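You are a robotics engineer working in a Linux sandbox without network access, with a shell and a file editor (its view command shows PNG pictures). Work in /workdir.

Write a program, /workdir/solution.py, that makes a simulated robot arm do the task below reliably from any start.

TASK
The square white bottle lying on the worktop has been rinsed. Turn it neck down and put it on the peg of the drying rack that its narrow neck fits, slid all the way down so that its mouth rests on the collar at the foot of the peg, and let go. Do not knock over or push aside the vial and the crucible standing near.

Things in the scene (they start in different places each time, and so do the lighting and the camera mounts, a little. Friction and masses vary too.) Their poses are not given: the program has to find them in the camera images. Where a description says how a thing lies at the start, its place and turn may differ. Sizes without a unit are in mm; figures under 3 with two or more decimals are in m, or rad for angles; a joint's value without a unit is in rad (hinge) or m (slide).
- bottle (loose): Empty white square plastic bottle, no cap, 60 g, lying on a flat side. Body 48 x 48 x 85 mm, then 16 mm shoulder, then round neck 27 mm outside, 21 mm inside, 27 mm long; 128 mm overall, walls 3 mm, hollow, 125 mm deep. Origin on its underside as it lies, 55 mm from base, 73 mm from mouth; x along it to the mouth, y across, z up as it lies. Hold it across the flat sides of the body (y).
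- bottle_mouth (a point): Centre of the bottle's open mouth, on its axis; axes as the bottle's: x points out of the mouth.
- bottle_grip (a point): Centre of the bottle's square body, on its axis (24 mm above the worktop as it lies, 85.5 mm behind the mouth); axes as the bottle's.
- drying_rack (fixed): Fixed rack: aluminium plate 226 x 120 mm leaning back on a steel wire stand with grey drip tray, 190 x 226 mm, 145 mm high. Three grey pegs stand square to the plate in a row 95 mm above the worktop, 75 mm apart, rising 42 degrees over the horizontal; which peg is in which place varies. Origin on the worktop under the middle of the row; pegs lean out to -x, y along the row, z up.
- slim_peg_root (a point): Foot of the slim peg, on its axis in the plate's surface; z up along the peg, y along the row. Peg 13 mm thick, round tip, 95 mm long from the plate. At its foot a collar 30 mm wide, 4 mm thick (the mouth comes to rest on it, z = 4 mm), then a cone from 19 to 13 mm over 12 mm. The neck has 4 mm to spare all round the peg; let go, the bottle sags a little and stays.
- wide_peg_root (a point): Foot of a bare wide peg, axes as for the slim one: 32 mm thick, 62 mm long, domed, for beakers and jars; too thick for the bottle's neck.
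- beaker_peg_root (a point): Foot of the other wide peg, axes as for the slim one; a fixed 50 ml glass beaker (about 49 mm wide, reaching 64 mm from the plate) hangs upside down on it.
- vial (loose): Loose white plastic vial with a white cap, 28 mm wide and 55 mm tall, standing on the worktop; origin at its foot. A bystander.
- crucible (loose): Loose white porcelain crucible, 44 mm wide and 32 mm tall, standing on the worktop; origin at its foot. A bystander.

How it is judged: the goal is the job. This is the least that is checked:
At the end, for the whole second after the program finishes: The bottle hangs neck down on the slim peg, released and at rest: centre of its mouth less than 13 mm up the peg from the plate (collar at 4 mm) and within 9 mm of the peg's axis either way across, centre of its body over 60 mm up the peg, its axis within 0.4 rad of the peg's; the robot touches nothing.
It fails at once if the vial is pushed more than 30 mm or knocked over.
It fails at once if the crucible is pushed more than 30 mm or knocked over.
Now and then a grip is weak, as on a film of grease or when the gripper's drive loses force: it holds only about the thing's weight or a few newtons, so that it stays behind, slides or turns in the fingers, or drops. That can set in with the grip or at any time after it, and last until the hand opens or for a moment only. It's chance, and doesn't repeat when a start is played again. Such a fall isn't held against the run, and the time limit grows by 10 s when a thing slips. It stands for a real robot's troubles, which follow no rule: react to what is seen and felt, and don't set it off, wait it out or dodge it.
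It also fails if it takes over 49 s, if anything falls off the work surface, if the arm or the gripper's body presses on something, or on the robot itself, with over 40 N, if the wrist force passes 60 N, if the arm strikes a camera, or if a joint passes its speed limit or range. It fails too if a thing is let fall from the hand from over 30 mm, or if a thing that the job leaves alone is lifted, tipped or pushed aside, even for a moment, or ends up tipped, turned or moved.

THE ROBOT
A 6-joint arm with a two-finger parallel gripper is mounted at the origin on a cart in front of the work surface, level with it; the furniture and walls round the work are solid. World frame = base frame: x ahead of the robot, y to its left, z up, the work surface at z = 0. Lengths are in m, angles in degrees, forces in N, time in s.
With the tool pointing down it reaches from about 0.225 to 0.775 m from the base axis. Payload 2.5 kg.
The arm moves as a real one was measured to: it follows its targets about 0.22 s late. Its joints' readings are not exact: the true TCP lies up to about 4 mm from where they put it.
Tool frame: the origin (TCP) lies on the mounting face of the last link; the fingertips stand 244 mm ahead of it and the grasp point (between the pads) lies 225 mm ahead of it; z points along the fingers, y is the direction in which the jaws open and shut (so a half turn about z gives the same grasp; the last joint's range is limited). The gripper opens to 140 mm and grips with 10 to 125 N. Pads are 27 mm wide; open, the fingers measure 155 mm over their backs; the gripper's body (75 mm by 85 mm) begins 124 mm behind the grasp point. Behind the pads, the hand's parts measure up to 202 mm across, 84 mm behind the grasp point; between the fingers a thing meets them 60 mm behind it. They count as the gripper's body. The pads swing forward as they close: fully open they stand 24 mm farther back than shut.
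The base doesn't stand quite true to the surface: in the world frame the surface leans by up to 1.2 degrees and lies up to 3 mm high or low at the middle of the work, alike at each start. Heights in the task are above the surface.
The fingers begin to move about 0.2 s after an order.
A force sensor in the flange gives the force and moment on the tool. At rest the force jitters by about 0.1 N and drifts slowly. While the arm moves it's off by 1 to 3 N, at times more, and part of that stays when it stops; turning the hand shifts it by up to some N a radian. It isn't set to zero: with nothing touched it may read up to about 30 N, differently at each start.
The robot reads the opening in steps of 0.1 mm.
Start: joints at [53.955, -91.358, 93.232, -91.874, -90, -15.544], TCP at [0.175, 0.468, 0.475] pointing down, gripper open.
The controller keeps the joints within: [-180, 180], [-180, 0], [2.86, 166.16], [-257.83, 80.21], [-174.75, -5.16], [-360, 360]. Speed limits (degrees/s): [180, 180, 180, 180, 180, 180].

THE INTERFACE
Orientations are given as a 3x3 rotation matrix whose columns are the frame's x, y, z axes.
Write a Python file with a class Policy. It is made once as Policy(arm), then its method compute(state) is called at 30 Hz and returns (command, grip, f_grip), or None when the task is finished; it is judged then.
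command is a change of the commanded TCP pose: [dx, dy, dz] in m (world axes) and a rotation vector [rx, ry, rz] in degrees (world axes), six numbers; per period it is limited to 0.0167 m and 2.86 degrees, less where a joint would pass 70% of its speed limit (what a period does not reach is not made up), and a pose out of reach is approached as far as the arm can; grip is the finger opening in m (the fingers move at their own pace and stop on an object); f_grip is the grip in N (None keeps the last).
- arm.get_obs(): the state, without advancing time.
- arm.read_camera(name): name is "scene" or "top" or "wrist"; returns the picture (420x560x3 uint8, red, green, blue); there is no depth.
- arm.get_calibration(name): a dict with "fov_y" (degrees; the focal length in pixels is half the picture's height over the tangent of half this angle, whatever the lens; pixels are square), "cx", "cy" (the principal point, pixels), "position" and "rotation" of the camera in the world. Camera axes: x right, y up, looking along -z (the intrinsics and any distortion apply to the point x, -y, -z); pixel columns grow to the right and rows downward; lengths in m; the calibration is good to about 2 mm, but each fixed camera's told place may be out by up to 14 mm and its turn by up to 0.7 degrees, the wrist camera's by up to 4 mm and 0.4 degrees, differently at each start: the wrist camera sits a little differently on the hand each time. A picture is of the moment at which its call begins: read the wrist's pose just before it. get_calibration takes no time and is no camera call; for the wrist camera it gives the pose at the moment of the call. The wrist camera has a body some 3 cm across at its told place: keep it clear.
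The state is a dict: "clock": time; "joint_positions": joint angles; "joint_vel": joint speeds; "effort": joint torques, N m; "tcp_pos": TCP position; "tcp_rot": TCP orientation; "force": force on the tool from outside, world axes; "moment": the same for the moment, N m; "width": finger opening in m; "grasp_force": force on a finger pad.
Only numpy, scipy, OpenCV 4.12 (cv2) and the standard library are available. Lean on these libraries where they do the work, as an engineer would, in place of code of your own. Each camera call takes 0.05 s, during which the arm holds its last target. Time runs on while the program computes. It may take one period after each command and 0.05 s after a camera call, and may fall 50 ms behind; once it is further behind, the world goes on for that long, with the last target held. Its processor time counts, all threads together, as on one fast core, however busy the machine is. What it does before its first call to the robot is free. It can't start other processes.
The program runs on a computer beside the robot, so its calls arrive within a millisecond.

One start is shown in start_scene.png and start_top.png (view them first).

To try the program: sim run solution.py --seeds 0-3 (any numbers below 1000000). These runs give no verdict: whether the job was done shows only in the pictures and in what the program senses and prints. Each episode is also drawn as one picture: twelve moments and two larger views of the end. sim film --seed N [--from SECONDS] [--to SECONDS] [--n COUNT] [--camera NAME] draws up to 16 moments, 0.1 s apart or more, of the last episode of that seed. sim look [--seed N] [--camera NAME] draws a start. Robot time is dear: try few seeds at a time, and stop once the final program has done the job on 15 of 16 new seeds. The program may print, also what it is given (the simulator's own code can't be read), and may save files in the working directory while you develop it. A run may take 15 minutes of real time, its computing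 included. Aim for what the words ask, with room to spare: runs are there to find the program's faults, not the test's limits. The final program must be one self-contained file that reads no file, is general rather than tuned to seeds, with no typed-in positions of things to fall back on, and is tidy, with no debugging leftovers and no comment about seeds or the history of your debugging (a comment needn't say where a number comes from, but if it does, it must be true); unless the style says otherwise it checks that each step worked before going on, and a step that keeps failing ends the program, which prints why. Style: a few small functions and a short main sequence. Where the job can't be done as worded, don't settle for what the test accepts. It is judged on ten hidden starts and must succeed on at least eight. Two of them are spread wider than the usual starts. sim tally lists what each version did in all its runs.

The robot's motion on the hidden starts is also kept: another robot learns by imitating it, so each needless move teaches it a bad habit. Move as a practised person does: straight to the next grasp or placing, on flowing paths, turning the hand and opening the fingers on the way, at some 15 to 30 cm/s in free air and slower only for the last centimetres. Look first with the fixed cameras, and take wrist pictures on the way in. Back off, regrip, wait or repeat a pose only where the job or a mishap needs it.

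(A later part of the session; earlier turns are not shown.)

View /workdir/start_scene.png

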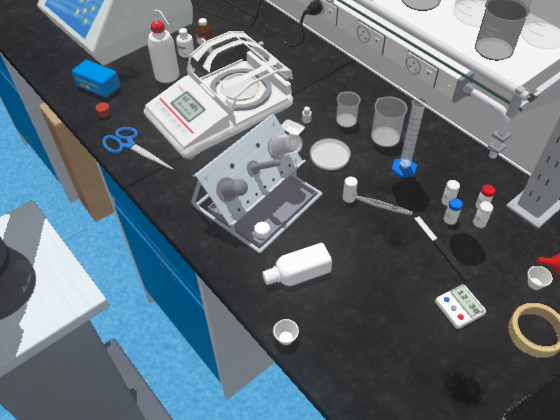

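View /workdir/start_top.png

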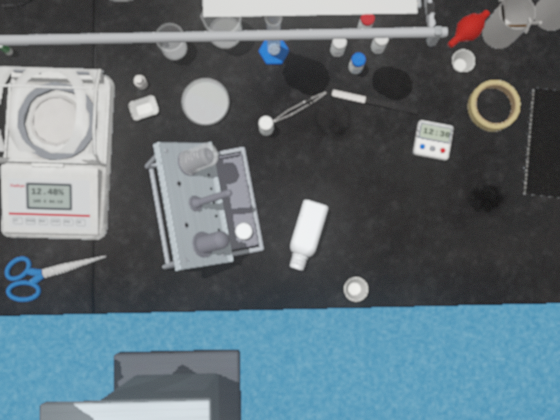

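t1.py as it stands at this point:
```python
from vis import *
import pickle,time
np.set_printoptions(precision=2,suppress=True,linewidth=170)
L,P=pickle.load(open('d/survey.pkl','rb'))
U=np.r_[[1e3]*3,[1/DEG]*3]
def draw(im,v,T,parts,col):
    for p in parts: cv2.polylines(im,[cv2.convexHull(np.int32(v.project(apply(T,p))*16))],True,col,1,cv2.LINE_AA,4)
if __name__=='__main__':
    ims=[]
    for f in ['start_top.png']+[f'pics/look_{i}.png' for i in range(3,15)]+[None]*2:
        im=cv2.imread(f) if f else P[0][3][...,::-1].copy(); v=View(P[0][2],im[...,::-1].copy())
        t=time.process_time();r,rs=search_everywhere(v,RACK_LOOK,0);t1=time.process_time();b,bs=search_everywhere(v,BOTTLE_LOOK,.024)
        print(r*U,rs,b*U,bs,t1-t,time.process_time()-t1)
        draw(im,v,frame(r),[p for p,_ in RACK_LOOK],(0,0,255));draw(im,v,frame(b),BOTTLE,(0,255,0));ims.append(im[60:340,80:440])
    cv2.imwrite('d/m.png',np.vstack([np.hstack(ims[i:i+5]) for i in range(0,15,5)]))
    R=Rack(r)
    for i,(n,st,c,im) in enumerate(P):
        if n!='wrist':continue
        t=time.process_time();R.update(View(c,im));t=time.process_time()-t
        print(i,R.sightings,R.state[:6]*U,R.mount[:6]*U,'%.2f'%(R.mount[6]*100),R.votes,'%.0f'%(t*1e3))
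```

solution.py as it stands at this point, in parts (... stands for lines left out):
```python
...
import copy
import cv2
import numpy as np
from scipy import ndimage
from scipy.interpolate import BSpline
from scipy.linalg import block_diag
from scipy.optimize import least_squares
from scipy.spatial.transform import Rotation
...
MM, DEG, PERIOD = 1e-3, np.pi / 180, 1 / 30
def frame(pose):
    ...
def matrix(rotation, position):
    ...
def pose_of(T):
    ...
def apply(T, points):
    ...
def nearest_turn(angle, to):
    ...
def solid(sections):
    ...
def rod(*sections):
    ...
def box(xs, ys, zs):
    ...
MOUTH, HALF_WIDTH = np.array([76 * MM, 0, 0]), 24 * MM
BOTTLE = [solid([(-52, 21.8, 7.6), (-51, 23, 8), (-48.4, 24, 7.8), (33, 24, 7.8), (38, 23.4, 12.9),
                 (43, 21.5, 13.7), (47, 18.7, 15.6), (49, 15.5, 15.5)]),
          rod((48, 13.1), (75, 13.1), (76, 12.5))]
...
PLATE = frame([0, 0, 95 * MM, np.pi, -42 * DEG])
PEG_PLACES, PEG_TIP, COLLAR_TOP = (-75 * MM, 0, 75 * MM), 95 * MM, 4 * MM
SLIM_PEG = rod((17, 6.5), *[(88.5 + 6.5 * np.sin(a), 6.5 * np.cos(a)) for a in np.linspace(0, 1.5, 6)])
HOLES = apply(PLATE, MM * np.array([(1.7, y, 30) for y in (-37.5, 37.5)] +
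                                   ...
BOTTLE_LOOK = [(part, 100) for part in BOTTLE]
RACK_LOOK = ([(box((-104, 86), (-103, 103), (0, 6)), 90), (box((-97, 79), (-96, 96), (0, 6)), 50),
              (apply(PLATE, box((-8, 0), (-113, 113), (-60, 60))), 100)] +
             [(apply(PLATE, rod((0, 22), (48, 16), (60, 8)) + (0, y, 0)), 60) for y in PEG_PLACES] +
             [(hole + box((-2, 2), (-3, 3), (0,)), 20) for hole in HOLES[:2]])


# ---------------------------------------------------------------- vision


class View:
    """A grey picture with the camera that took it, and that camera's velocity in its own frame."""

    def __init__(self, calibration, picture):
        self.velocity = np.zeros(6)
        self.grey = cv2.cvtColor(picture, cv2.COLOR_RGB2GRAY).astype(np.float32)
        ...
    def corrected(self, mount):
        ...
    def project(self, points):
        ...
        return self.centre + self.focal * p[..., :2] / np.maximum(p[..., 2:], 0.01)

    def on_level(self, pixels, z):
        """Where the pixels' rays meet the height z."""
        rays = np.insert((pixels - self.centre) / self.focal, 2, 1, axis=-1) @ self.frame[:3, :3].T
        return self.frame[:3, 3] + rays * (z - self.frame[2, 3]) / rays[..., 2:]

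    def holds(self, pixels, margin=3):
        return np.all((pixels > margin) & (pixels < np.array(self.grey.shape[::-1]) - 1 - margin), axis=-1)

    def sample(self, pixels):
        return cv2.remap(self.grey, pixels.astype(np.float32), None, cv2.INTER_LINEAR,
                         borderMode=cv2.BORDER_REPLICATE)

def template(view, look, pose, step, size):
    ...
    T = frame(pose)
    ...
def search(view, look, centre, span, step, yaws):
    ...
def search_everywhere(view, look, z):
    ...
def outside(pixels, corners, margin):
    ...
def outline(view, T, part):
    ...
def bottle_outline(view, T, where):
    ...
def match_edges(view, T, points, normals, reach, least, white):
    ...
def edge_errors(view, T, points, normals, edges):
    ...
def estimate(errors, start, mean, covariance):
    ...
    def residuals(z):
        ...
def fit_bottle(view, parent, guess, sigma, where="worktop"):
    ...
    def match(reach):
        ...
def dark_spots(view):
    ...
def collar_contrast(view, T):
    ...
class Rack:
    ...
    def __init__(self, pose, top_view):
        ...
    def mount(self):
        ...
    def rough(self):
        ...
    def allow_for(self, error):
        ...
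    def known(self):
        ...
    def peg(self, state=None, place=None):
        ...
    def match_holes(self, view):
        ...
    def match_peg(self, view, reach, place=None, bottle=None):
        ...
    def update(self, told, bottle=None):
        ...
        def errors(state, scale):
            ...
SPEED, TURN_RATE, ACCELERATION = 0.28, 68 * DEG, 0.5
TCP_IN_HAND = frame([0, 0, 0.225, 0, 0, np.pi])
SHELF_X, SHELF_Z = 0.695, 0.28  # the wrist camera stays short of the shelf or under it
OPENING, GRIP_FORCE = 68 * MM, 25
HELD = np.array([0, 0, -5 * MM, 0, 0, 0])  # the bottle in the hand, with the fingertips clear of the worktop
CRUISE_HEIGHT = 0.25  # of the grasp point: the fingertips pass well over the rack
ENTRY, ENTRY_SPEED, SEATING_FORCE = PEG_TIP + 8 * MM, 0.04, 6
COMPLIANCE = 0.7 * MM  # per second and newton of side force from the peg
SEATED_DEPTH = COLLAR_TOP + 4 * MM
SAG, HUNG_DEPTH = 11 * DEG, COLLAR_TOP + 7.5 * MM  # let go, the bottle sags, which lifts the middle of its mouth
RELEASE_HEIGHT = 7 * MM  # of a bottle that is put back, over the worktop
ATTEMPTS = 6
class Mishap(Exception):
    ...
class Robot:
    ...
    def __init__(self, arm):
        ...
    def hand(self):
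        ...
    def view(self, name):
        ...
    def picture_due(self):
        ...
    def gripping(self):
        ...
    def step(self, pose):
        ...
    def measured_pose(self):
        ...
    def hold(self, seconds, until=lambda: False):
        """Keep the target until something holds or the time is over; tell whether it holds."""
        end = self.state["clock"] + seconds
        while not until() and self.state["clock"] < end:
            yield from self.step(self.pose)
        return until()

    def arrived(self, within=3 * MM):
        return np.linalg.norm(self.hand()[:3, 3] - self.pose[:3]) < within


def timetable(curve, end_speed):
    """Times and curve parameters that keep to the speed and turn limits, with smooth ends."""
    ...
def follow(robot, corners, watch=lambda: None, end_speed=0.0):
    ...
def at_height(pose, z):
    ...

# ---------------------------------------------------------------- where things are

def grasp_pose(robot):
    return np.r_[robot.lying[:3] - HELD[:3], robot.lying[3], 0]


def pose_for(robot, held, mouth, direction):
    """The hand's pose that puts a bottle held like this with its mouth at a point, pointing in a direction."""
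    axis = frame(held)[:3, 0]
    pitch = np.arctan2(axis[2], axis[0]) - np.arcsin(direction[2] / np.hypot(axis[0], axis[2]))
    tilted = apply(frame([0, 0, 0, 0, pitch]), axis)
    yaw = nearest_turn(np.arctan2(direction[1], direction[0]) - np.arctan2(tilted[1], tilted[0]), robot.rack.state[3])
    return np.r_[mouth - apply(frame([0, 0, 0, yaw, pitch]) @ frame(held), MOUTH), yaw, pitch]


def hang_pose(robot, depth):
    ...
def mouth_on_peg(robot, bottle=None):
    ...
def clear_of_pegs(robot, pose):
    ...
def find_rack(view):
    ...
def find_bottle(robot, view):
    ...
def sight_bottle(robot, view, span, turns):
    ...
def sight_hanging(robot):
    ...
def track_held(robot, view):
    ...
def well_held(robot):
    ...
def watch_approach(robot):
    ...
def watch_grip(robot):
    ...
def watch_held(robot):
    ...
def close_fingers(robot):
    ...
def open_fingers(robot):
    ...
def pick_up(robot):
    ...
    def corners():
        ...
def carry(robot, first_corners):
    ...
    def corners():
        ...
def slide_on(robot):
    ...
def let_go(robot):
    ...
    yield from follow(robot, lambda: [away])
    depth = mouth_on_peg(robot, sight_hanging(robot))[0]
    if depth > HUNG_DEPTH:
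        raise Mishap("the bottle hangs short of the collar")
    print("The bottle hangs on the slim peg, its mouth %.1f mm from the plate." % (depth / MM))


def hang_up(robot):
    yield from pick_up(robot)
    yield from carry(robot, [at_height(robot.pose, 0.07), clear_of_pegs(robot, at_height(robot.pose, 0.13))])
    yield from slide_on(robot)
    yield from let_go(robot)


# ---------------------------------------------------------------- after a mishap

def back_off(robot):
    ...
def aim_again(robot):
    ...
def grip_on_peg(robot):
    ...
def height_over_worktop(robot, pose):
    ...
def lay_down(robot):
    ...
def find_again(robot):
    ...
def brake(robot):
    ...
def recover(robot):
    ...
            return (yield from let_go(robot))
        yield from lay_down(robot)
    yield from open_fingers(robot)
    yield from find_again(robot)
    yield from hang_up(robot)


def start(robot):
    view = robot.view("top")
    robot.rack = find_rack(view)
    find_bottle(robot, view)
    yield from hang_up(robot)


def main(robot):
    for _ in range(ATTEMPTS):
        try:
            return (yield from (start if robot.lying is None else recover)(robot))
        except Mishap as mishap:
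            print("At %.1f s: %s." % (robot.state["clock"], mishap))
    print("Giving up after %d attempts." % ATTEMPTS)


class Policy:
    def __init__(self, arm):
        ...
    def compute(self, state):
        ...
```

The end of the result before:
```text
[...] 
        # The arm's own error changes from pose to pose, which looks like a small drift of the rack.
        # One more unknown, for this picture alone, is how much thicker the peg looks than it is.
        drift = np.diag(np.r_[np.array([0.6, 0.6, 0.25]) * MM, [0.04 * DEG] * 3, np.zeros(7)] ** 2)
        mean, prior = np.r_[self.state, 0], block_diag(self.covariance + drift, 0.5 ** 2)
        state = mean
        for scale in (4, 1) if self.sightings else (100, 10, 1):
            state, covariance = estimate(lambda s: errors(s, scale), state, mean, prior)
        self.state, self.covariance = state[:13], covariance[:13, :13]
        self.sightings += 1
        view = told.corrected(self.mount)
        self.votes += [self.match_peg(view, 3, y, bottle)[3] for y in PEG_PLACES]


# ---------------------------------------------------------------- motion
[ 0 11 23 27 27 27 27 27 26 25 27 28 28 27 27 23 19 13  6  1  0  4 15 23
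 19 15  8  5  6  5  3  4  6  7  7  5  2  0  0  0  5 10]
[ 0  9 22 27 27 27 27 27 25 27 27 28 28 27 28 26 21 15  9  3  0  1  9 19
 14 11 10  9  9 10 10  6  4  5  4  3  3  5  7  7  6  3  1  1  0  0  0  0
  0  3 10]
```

```bash
cd /workdir; python3 - <<'E'
s=open('solution.py').read()
def rep(a,b,n=1):
    global s
    assert s.count(a)==n,(a,s.count(a)); s=s.replace(a,b)
rep("at_height(robot.pose, 0.07), clear_of_pegs(robot, at_height(robot.pose, 0.13))","at_height(robot.pose, 0.09), clear_of_pegs(robot, at_height(robot.pose, 0.13))")
rep("--- vision\n\n\n","--- vision\n\n")
rep("def holds(self, pixels, margin=3):\n        return np.all((pixels > margin) & (pixels < np.array(self.grey.shape[::-1]) - 1 - margin), axis=-1)","def holds(self, pixels):\n        return np.all((pixels > 3) & (pixels < np.array(self.grey.shape[::-1]) - 4), axis=-1)")
rep("def arrived(self, within=3 * MM):","def arrived(self):");rep("self.pose[:3]) < within","self.pose[:3]) < 3 * MM")
rep("def pose_for(robot, held, mouth, direction):","def pose_for(robot, held, mouth, direction):")
rep('''def hang_up(robot):
    yield from pick_up(robot)
''','''def hang_up(robot):
    """The job, from a bottle lying at a known place."""
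    yield from pick_up(robot)
''')
rep("def start(robot):","def begin(robot):");rep("(start if robot.lying","(begin if robot.lying")
rep("def begin(robot):","# ---------------------------------------------------------------- main sequence\n\ndef begin(robot):")
open('solution.py','w').write(s)
E
for s in $(seq 100 159); do sim look --seed $s --camera top; done | sed 's/picture: //' > looks.txt; cat > t9.py <<'E'
import pickle
from solution import *
np.set_printoptions(precision=2,suppress=True)
L,P=pickle.load(open('d/survey.pkl','rb'));rows=[];ims=[]
for sd,f in enumerate(open('looks.txt').read().split(),100):
    im=cv2.imread(f);v=View(P[0][2],im[...,::-1].copy());r,rs=search_everywhere(v,RACK_LOOK,0);b,bs=search_everywhere(v,BOTTLE_LOOK,.024);R=Rack(r,v);vt=np.sort(R.votes)
    rel=apply(np.linalg.inv(frame(r)),b[:3]);rows.append([sd,rs,bs,vt[2]-vt[1],*r[:2],r[3]/DEG,*b[:2],*rel[:2],R.peg()[0,3],b[0]+.07*np.cos(b[3]+.25)])
    for p in BOTTLE:cv2.polylines(im,[cv2.convexHull(np.int32(v.project(apply(frame(b),p))))],True,(0,200,0))
    cv2.polylines(im,[cv2.convexHull(np.int32(v.project(apply(R.peg(),SLIM_PEG))))],True,(0,0,255));ims.append(cv2.putText(im[90:330,110:420].copy(),str(sd),(250,230),0,.7,(0,255,255)))
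A=np.array(rows);print('seed rs bs margin rx ry ryaw bx by relx rely pegx camx');print(A.min(0));print(A.max(0));print(A[A.argmin(0),0],A[A.argmax(0),0])
cv2.imwrite('d/m.png',np.vstack([np.hstack(ims[i:i+6]) for i in range(0,60,6)]))
E
python3 t9.py
```

View /workdir/d/m.png

```text
seed rs bs margin rx ry ryaw bx by relx rely pegx camx
[100.     0.66   0.87   0.06   0.48  -0.23  78.     0.38  -0.48  -0.38
  -0.12   0.41   0.32]
[159.     0.83   0.96   0.58   0.57  -0.04 102.     0.59  -0.25  -0.16
   0.18   0.64   0.66]
[100. 156. 153. 117. 117. 156. 100. 153. 131. 113. 157. 117. 153.] [159. 154. 112. 157. 113. 116. 126. 157. 106. 150. 153. 113. 127.]
```

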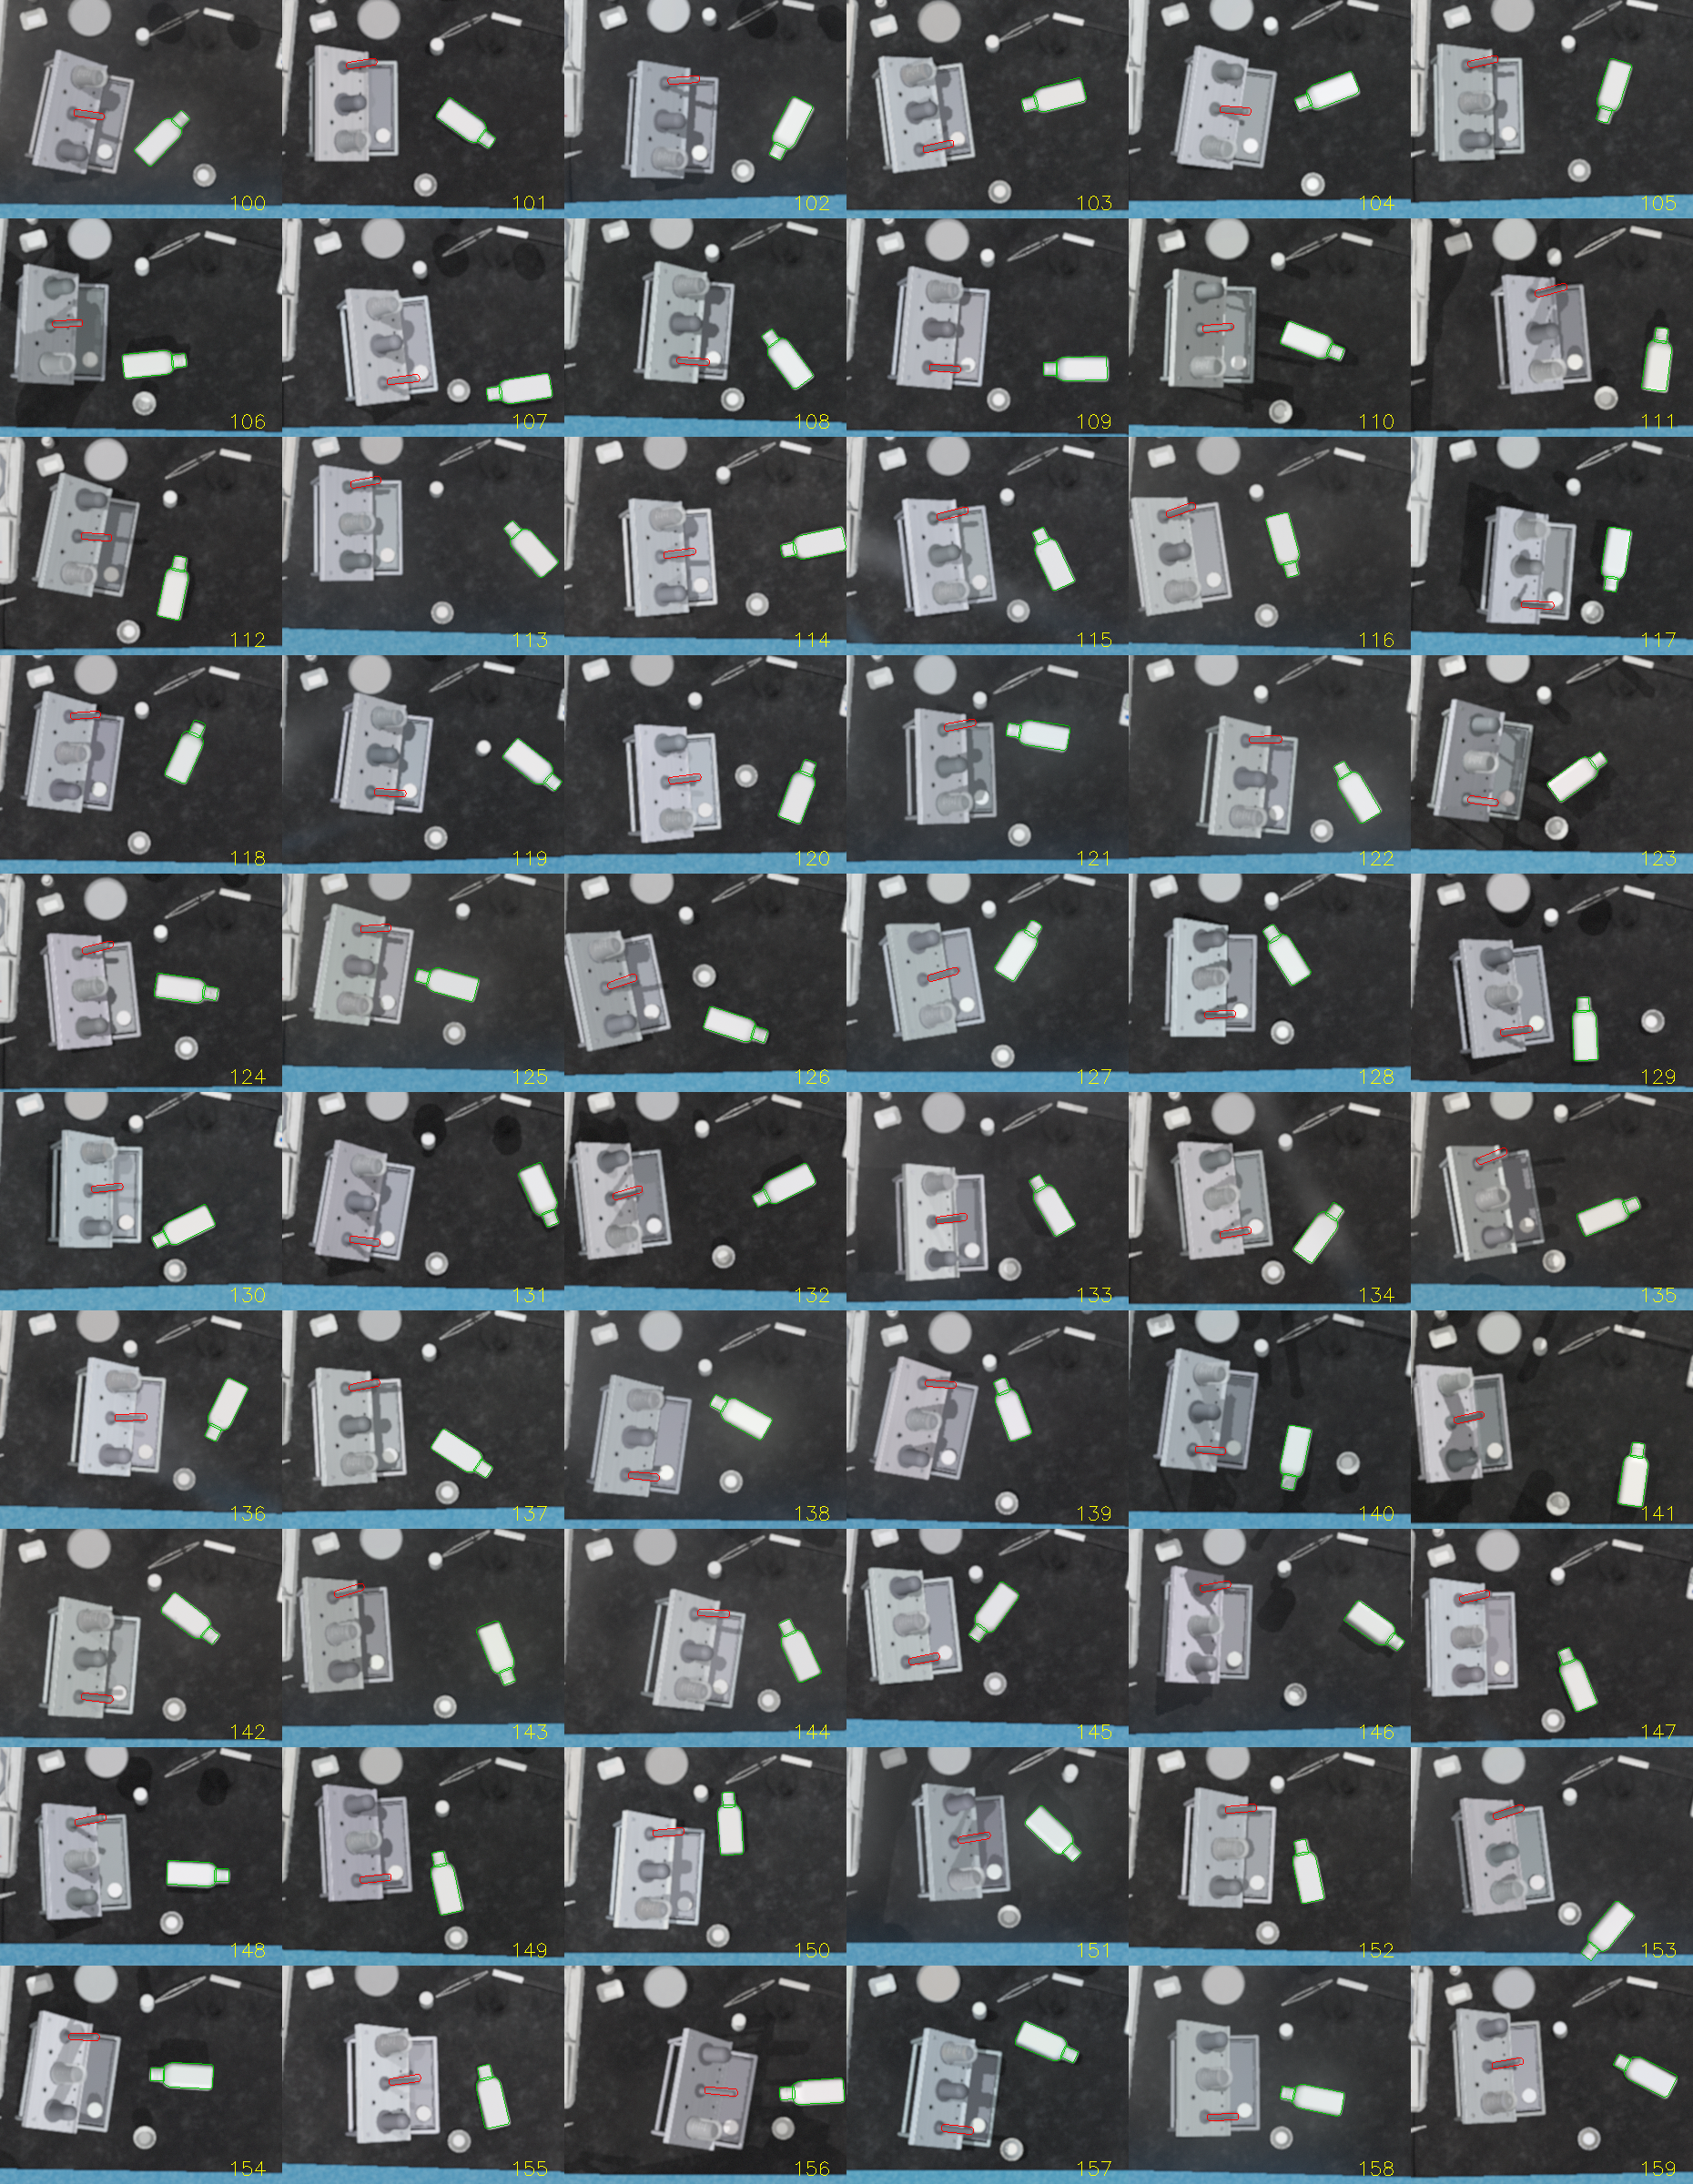

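```bash
cd /workdir; sim run solution.py --seeds 153,117,150,156,107,119,129,125 | grep -v drawn; ls -t pics | head -8
```

```text
seed 153: ran (12.37 s, 0.08 s of it while the program computed)
  peaks (forces smoothed over 0.04 s; joint_speed as a share of its limit): {'wrist_N': 9.1, 'joint_speed': 0.46}
  printed:
    The bottle hangs on the slim peg, its mouth 7.1 mm from the plate.
seed 117: ran (12.72 s, 0.11 s of it while the program computed)
  peaks (forces smoothed over 0.04 s; joint_speed as a share of its limit): {'wrist_N': 8.82, 'joint_speed': 0.46}
  printed:
    The bottle hangs on the slim peg, its mouth 6.5 mm from the plate.
seed 150: ran (12.64 s, 0.09 s of it while the program computed)
  peaks (forces smoothed over 0.04 s; joint_speed as a share of its limit): {'wrist_N': 12.27, 'joint_speed': 0.42}
  printed:
    The bottle hangs on the slim peg, its mouth 7.7 mm from the plate.
seed 156: ran (12.47 s, 0.09 s of it while the program computed)
  peaks (forces smoothed over 0.04 s; joint_speed as a share of its limit): {'wrist_N': 8.57, 'joint_speed': 0.33}
  printed:
    The bottle hangs on the slim peg, its mouth 7.3 mm from the plate.
seed 107: ran (12.28 s, 0.08 s of it while the program computed)
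  peaks (forces smoothed over 0.04 s; joint_speed as a share of its limit): {'wrist_N': 8.68, 'joint_speed': 0.38}
  printed:
    The bottle hangs on the slim peg, its mouth 7.6 mm from the plate.
seed 119: ran (14.01 s, 0.09 s of it while the program computed)
  peaks (forces smoothed over 0.04 s; joint_speed as a share of its limit): {'wrist_N': 8.86, 'joint_speed': 0.53}
  printed:
    The bottle hangs on the slim peg, its mouth 6.8 mm from the plate.
seed 129: ran (12.66 s, 0.09 s of it while the program computed)
  peaks (forces smoothed over 0.04 s; joint_speed as a share of its limit): {'wrist_N': 9.51, 'joint_speed': 0.4}
  printed:
    The bottle hangs on the slim peg, its mouth 7.5 mm from the plate.
seed 125: ran (11.81 s, 0.11 s of it while the program computed)
  peaks (forces smoothed over 0.04 s; joint_speed as a share of its limit): {'wrist_N': 9.83, 'joint_speed': 0.31}
  printed:
    The bottle hangs on the slim peg, its mouth 8.9 mm from the plate.
8 run
film_38_156.png
film_38_153.png
film_38_150.png
film_38_129.png
film_38_125.png
film_38_119.png
film_38_117.png
film_38_107.png
```

```bash
cd /workdir; sim run solution.py --seeds 146,141,106,135,123,113,126,111 | grep -v drawn; python3 - <<'E'
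import cv2,glob,numpy as np
I=[]
for s in (153,117,150,156,107,119,129,125,146,141,106,135,123,113,126,111):
    f=sorted(glob.glob(f'pics/film_*_{s}.png'))[-1];a=cv2.imread(f);I.append(cv2.putText(np.hstack([a[740:1020,200:440],cv2.resize(a[760:1060,680:1060],(280,280))]),str(s),(5,270),0,.7,(0,255,255),2))
cv2.imwrite('d/m.png',np.vstack([np.hstack(I[i:i+4]) for i in range(0,16,4)]))
E
sim tally | tail -25
```

View /workdir/d/m.png

View /workdir/pics/film_38_153.png

```text
seed 146: ran (16.82 s, 0.07 s of it while the program computed)
  peaks (forces smoothed over 0.04 s; joint_speed as a share of its limit): {'wrist_N': 9.89, 'joint_speed': 0.52}
  printed:
    At 6.2 s: the bottle slipped out of the fingers.
    The bottle hangs on the slim peg, its mouth 6.8 mm from the plate.
seed 141: ran (14.12 s, 0.07 s of it while the program computed)
  peaks (forces smoothed over 0.04 s; joint_speed as a share of its limit): {'wrist_N': 12.85, 'joint_speed': 0.33}
  printed:
    The bottle hangs on the slim peg, its mouth 6.9 mm from the plate.
seed 106: ran (13.76 s, 0.11 s of it while the program computed)
  peaks (forces smoothed over 0.04 s; joint_speed as a share of its limit): {'wrist_N': 11.2, 'joint_speed': 0.4}
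  printed:
    The bottle hangs on the slim peg, its mouth 6.9 mm from the plate.
seed 135: ran (13.97 s, 0.11 s of it while the program computed)
  peaks (forces smoothed over 0.04 s; joint_speed as a share of its limit): {'wrist_N': 10.98, 'joint_speed': 0.38}
  printed:
    The bottle hangs on the slim peg, its mouth 6.5 mm from the plate.
seed 123: ran (13.22 s, 0.08 s of it while the program computed)
  peaks (forces smoothed over 0.04 s; joint_speed as a share of its limit): {'wrist_N': 14.58, 'joint_speed': 0.42}
  printed:
    The bottle hangs on the slim peg, its mouth 7.0 mm from the plate.
seed 113: ran (13.01 s, 0.11 s of it while the program computed)
  peaks (forces smoothed over 0.04 s; joint_speed as a share of its limit): {'wrist_N': 12.52, 'joint_speed': 0.3}
  printed:
    The bottle hangs on the slim peg, its mouth 7.0 mm from the plate.
seed 126: ran (13.64 s, 0.09 s of it while the program computed)
  peaks (forces smoothed over 0.04 s; joint_speed as a share of its limit): {'wrist_N': 12.13, 'joint_speed': 0.58}
  printed:
    The bottle hangs on the slim peg, its mouth 7.5 mm from the plate.
seed 111: ran (13.28 s, 0.08 s of it while the program computed)
  peaks (forces smoothed over 0.04 s; joint_speed as a share of its limit): {'wrist_N': 10.8, 'joint_speed': 0.35}
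  printed:
    The bottle hangs on the slim peg, its mouth 6.6 mm from the plate.
8 run
versions 1-4: 6 runs
version 5, dev.py: 7 runs, on seeds 5-11; peak wrist force 12 N, highest fall 4 mm, largest shift of a thing to be left alone 0 mm
version 6, dev.py: 8 runs, on seeds 9,12-18; peak wrist force 15 N, highest fall 3 mm, largest shift of a thing to be left alone 0 mm
version 7, inj.py: 1 runs, on seeds 20; peak wrist force 48 N, highest fall 3 mm, largest shift of a thing to be left alone 0 mm
version 8, inj.py: 1 runs, on seeds 21; peak wrist force 11 N, highest fall 95 mm, largest shift of a thing to be left alone 42 mm
version 9, inj.py: 1 runs, on seeds 22; peak wrist force 18 N, highest fall 4 mm, largest shift of a thing to be left alone 0 mm
version 10, inj.py: 1 runs, on seeds 23; peak wrist force 60 N, highest fall 0 mm, largest shift of a thing to be left alone 0 mm
version 11, inj.py: 1 runs, on seeds 24; peak wrist force 4 N, highest fall 17 mm, largest shift of a thing to be left alone 0 mm
version 12, inj.py: 1 runs, on seeds 20; peak wrist force 14 N, highest fall 2 mm, largest shift of a thing to be left alone 0 mm
version 13, inj.py: 1 runs, on seeds 23; peak wrist force 24 N, highest fall 3 mm, largest shift of a thing to be left alone 0 mm
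version 14, inj.py: 1 runs, on seeds 25; peak wrist force 10 N, highest fall 3 mm, largest shift of a thing to be left alone 0 mm
version 15, inj.py: 1 runs, on seeds 26; peak wrist force 9 N, highest fall 157 mm, largest shift of a thing to be left alone 0 mm
version 16, solution.py as it stands: 16 runs, on seeds 106-107,111,113,117,119,123,125-126,129,135,141,146,150,153,156; peak wrist force 15 N, highest fall 3 mm, largest shift of a thing to be left alone 0 mm
```

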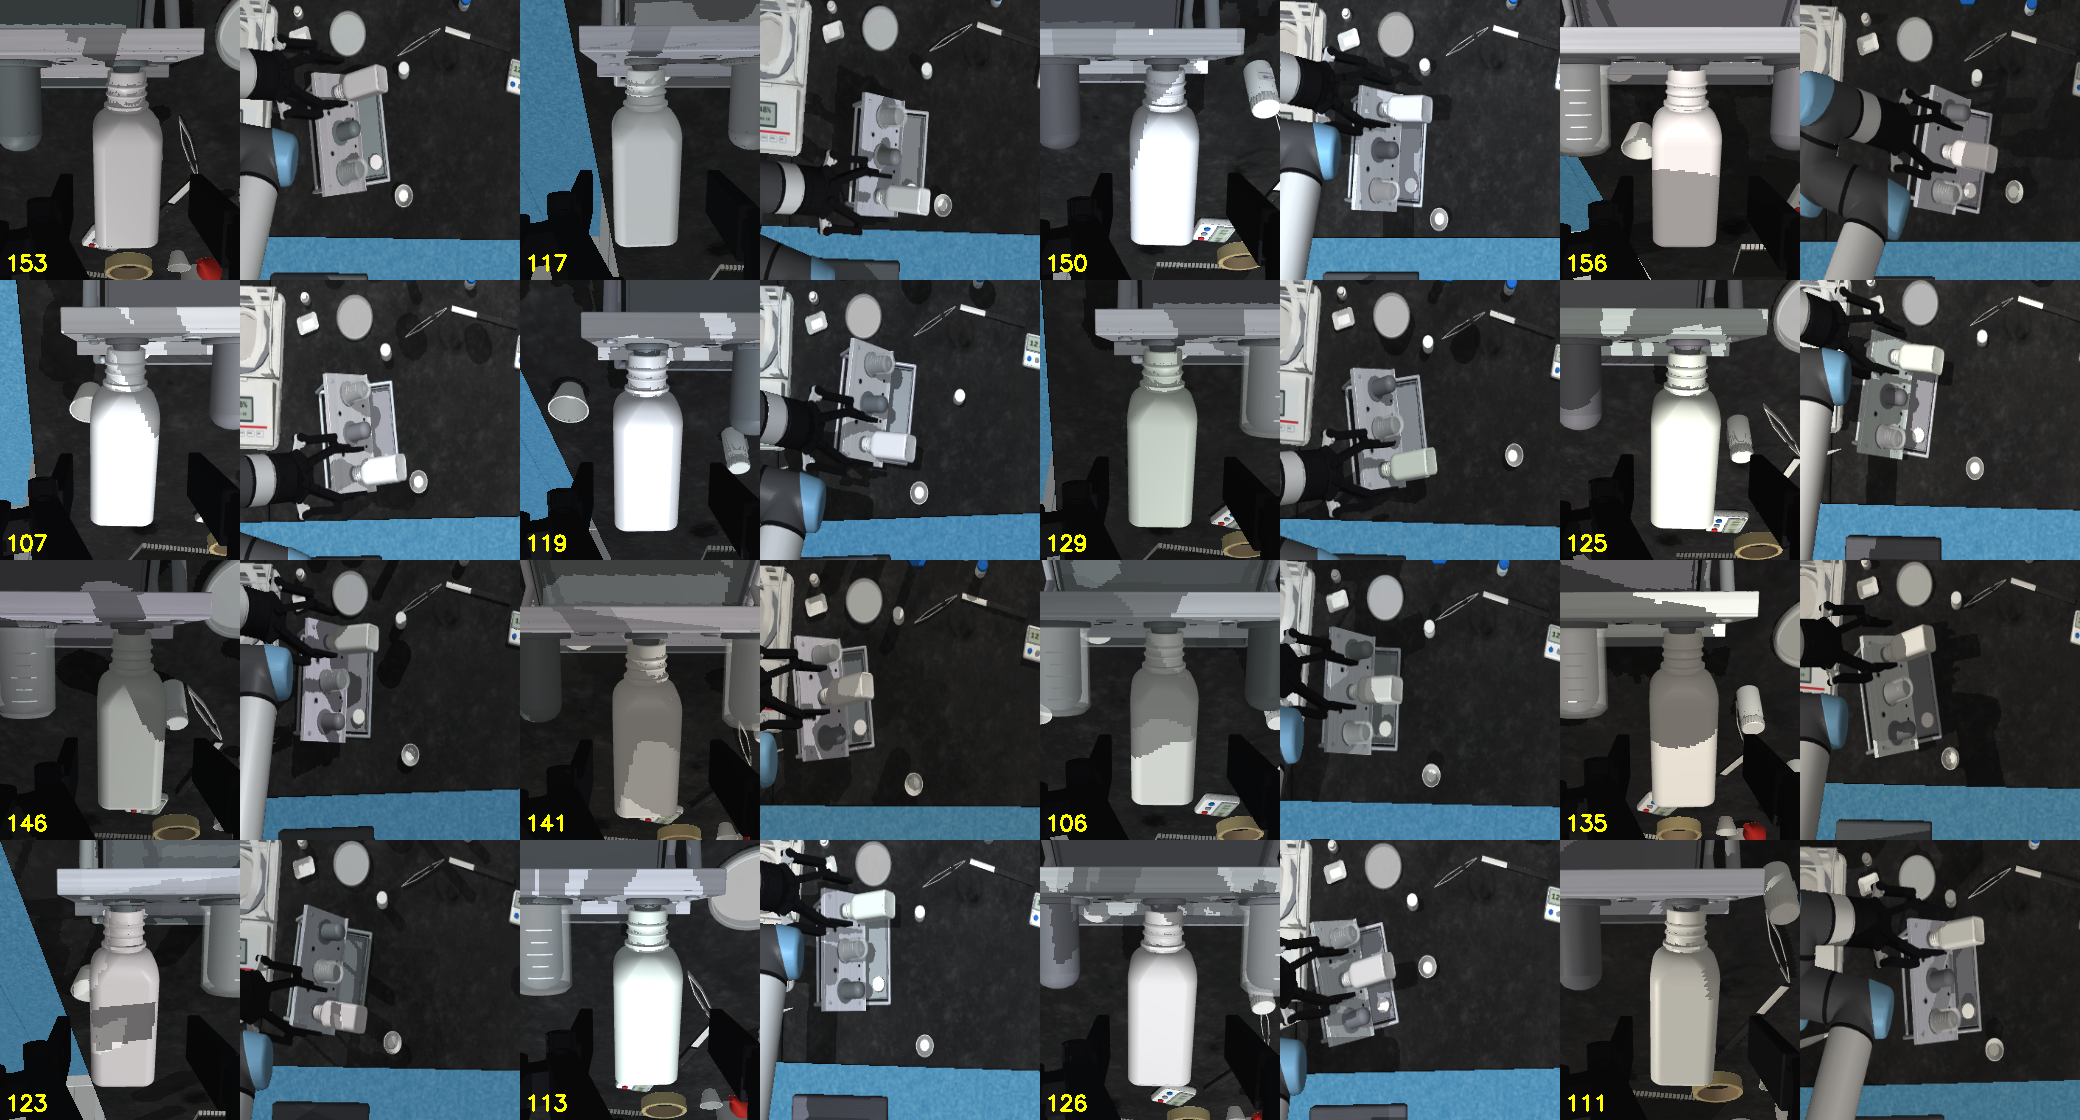

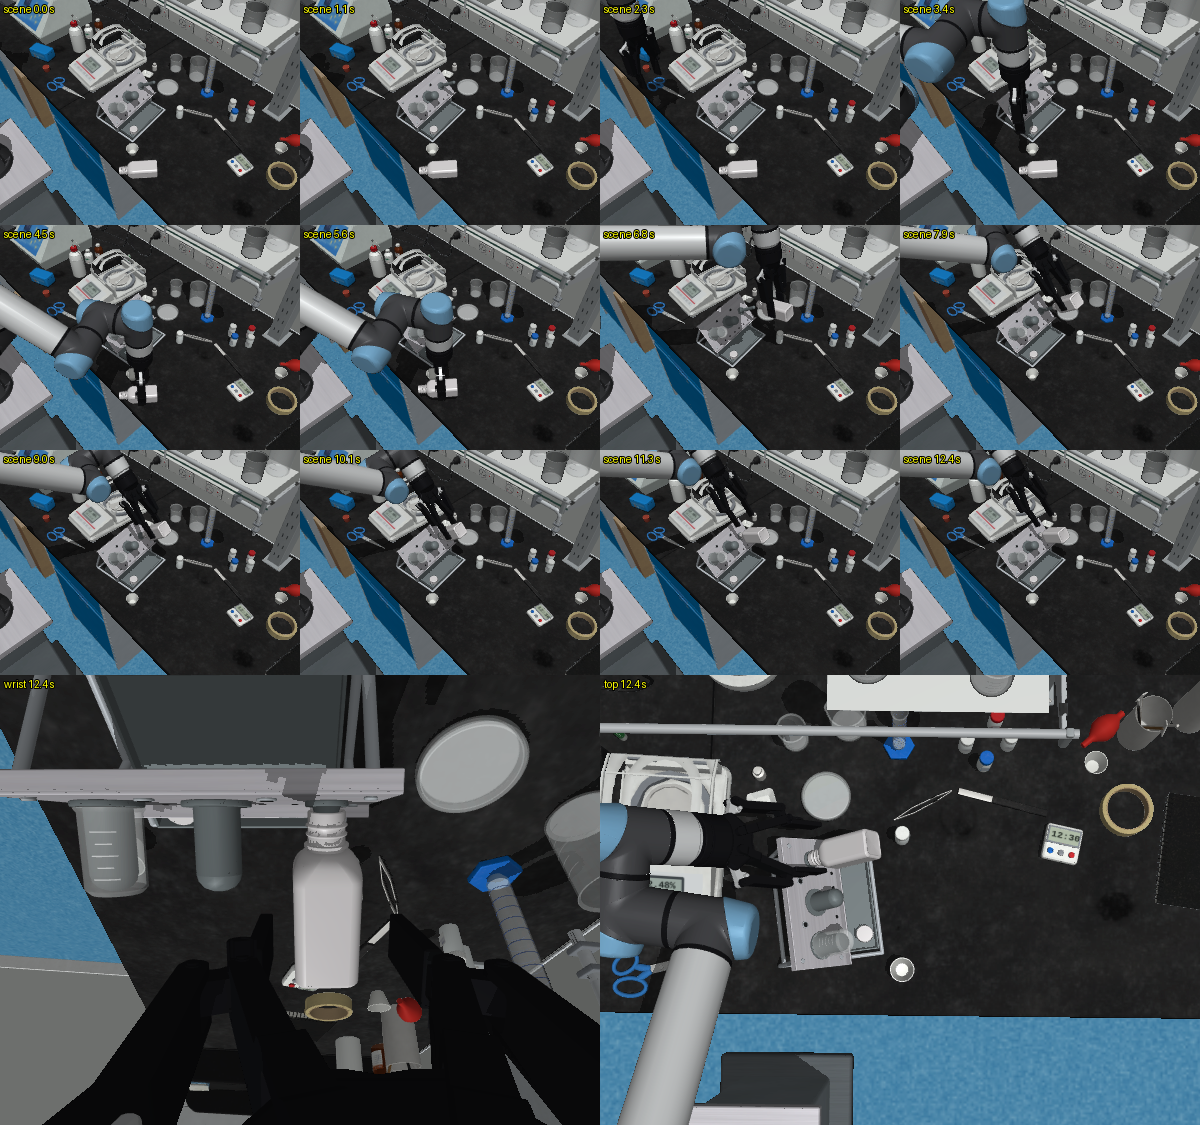

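```bash
cd /workdir; sim film --seed 146 --from 5.2 --to 9.4 --n 12; grep -nE "open\(|pickle|seed|debug|import os" solution.py; wc -l solution.py; sim tally | head -8; rm -f dev.py inj.py probe.py vis.py v1.py v2.py t?.py m1.py
```

View /workdir/pics/part_1_146.png

```text
picture: /workdir/pics/part_1_146.png
837 solution.py
versions 1-4: 6 runs
version 5, dev.py: 7 runs, on seeds 5-11; peak wrist force 12 N, highest fall 4 mm, largest shift of a thing to be left alone 0 mm
version 6, dev.py: 8 runs, on seeds 9,12-18; peak wrist force 15 N, highest fall 3 mm, largest shift of a thing to be left alone 0 mm
version 7, inj.py: 1 runs, on seeds 20; peak wrist force 48 N, highest fall 3 mm, largest shift of a thing to be left alone 0 mm
version 8, inj.py: 1 runs, on seeds 21; peak wrist force 11 N, highest fall 95 mm, largest shift of a thing to be left alone 42 mm
version 9, inj.py: 1 runs, on seeds 22; peak wrist force 18 N, highest fall 4 mm, largest shift of a thing to be left alone 0 mm
version 10, inj.py: 1 runs, on seeds 23; peak wrist force 60 N, highest fall 0 mm, largest shift of a thing to be left alone 0 mm
version 11, inj.py: 1 runs, on seeds 24; peak wrist force 4 N, highest fall 17 mm, largest shift of a thing to be left alone 0 mm
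```

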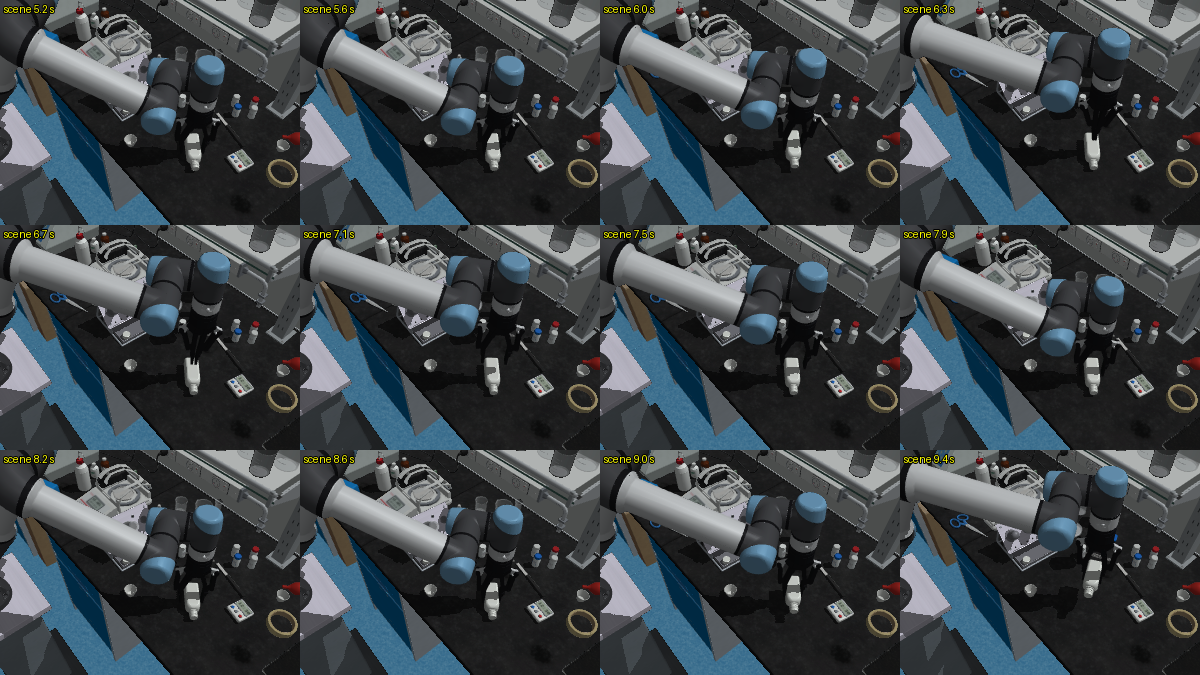

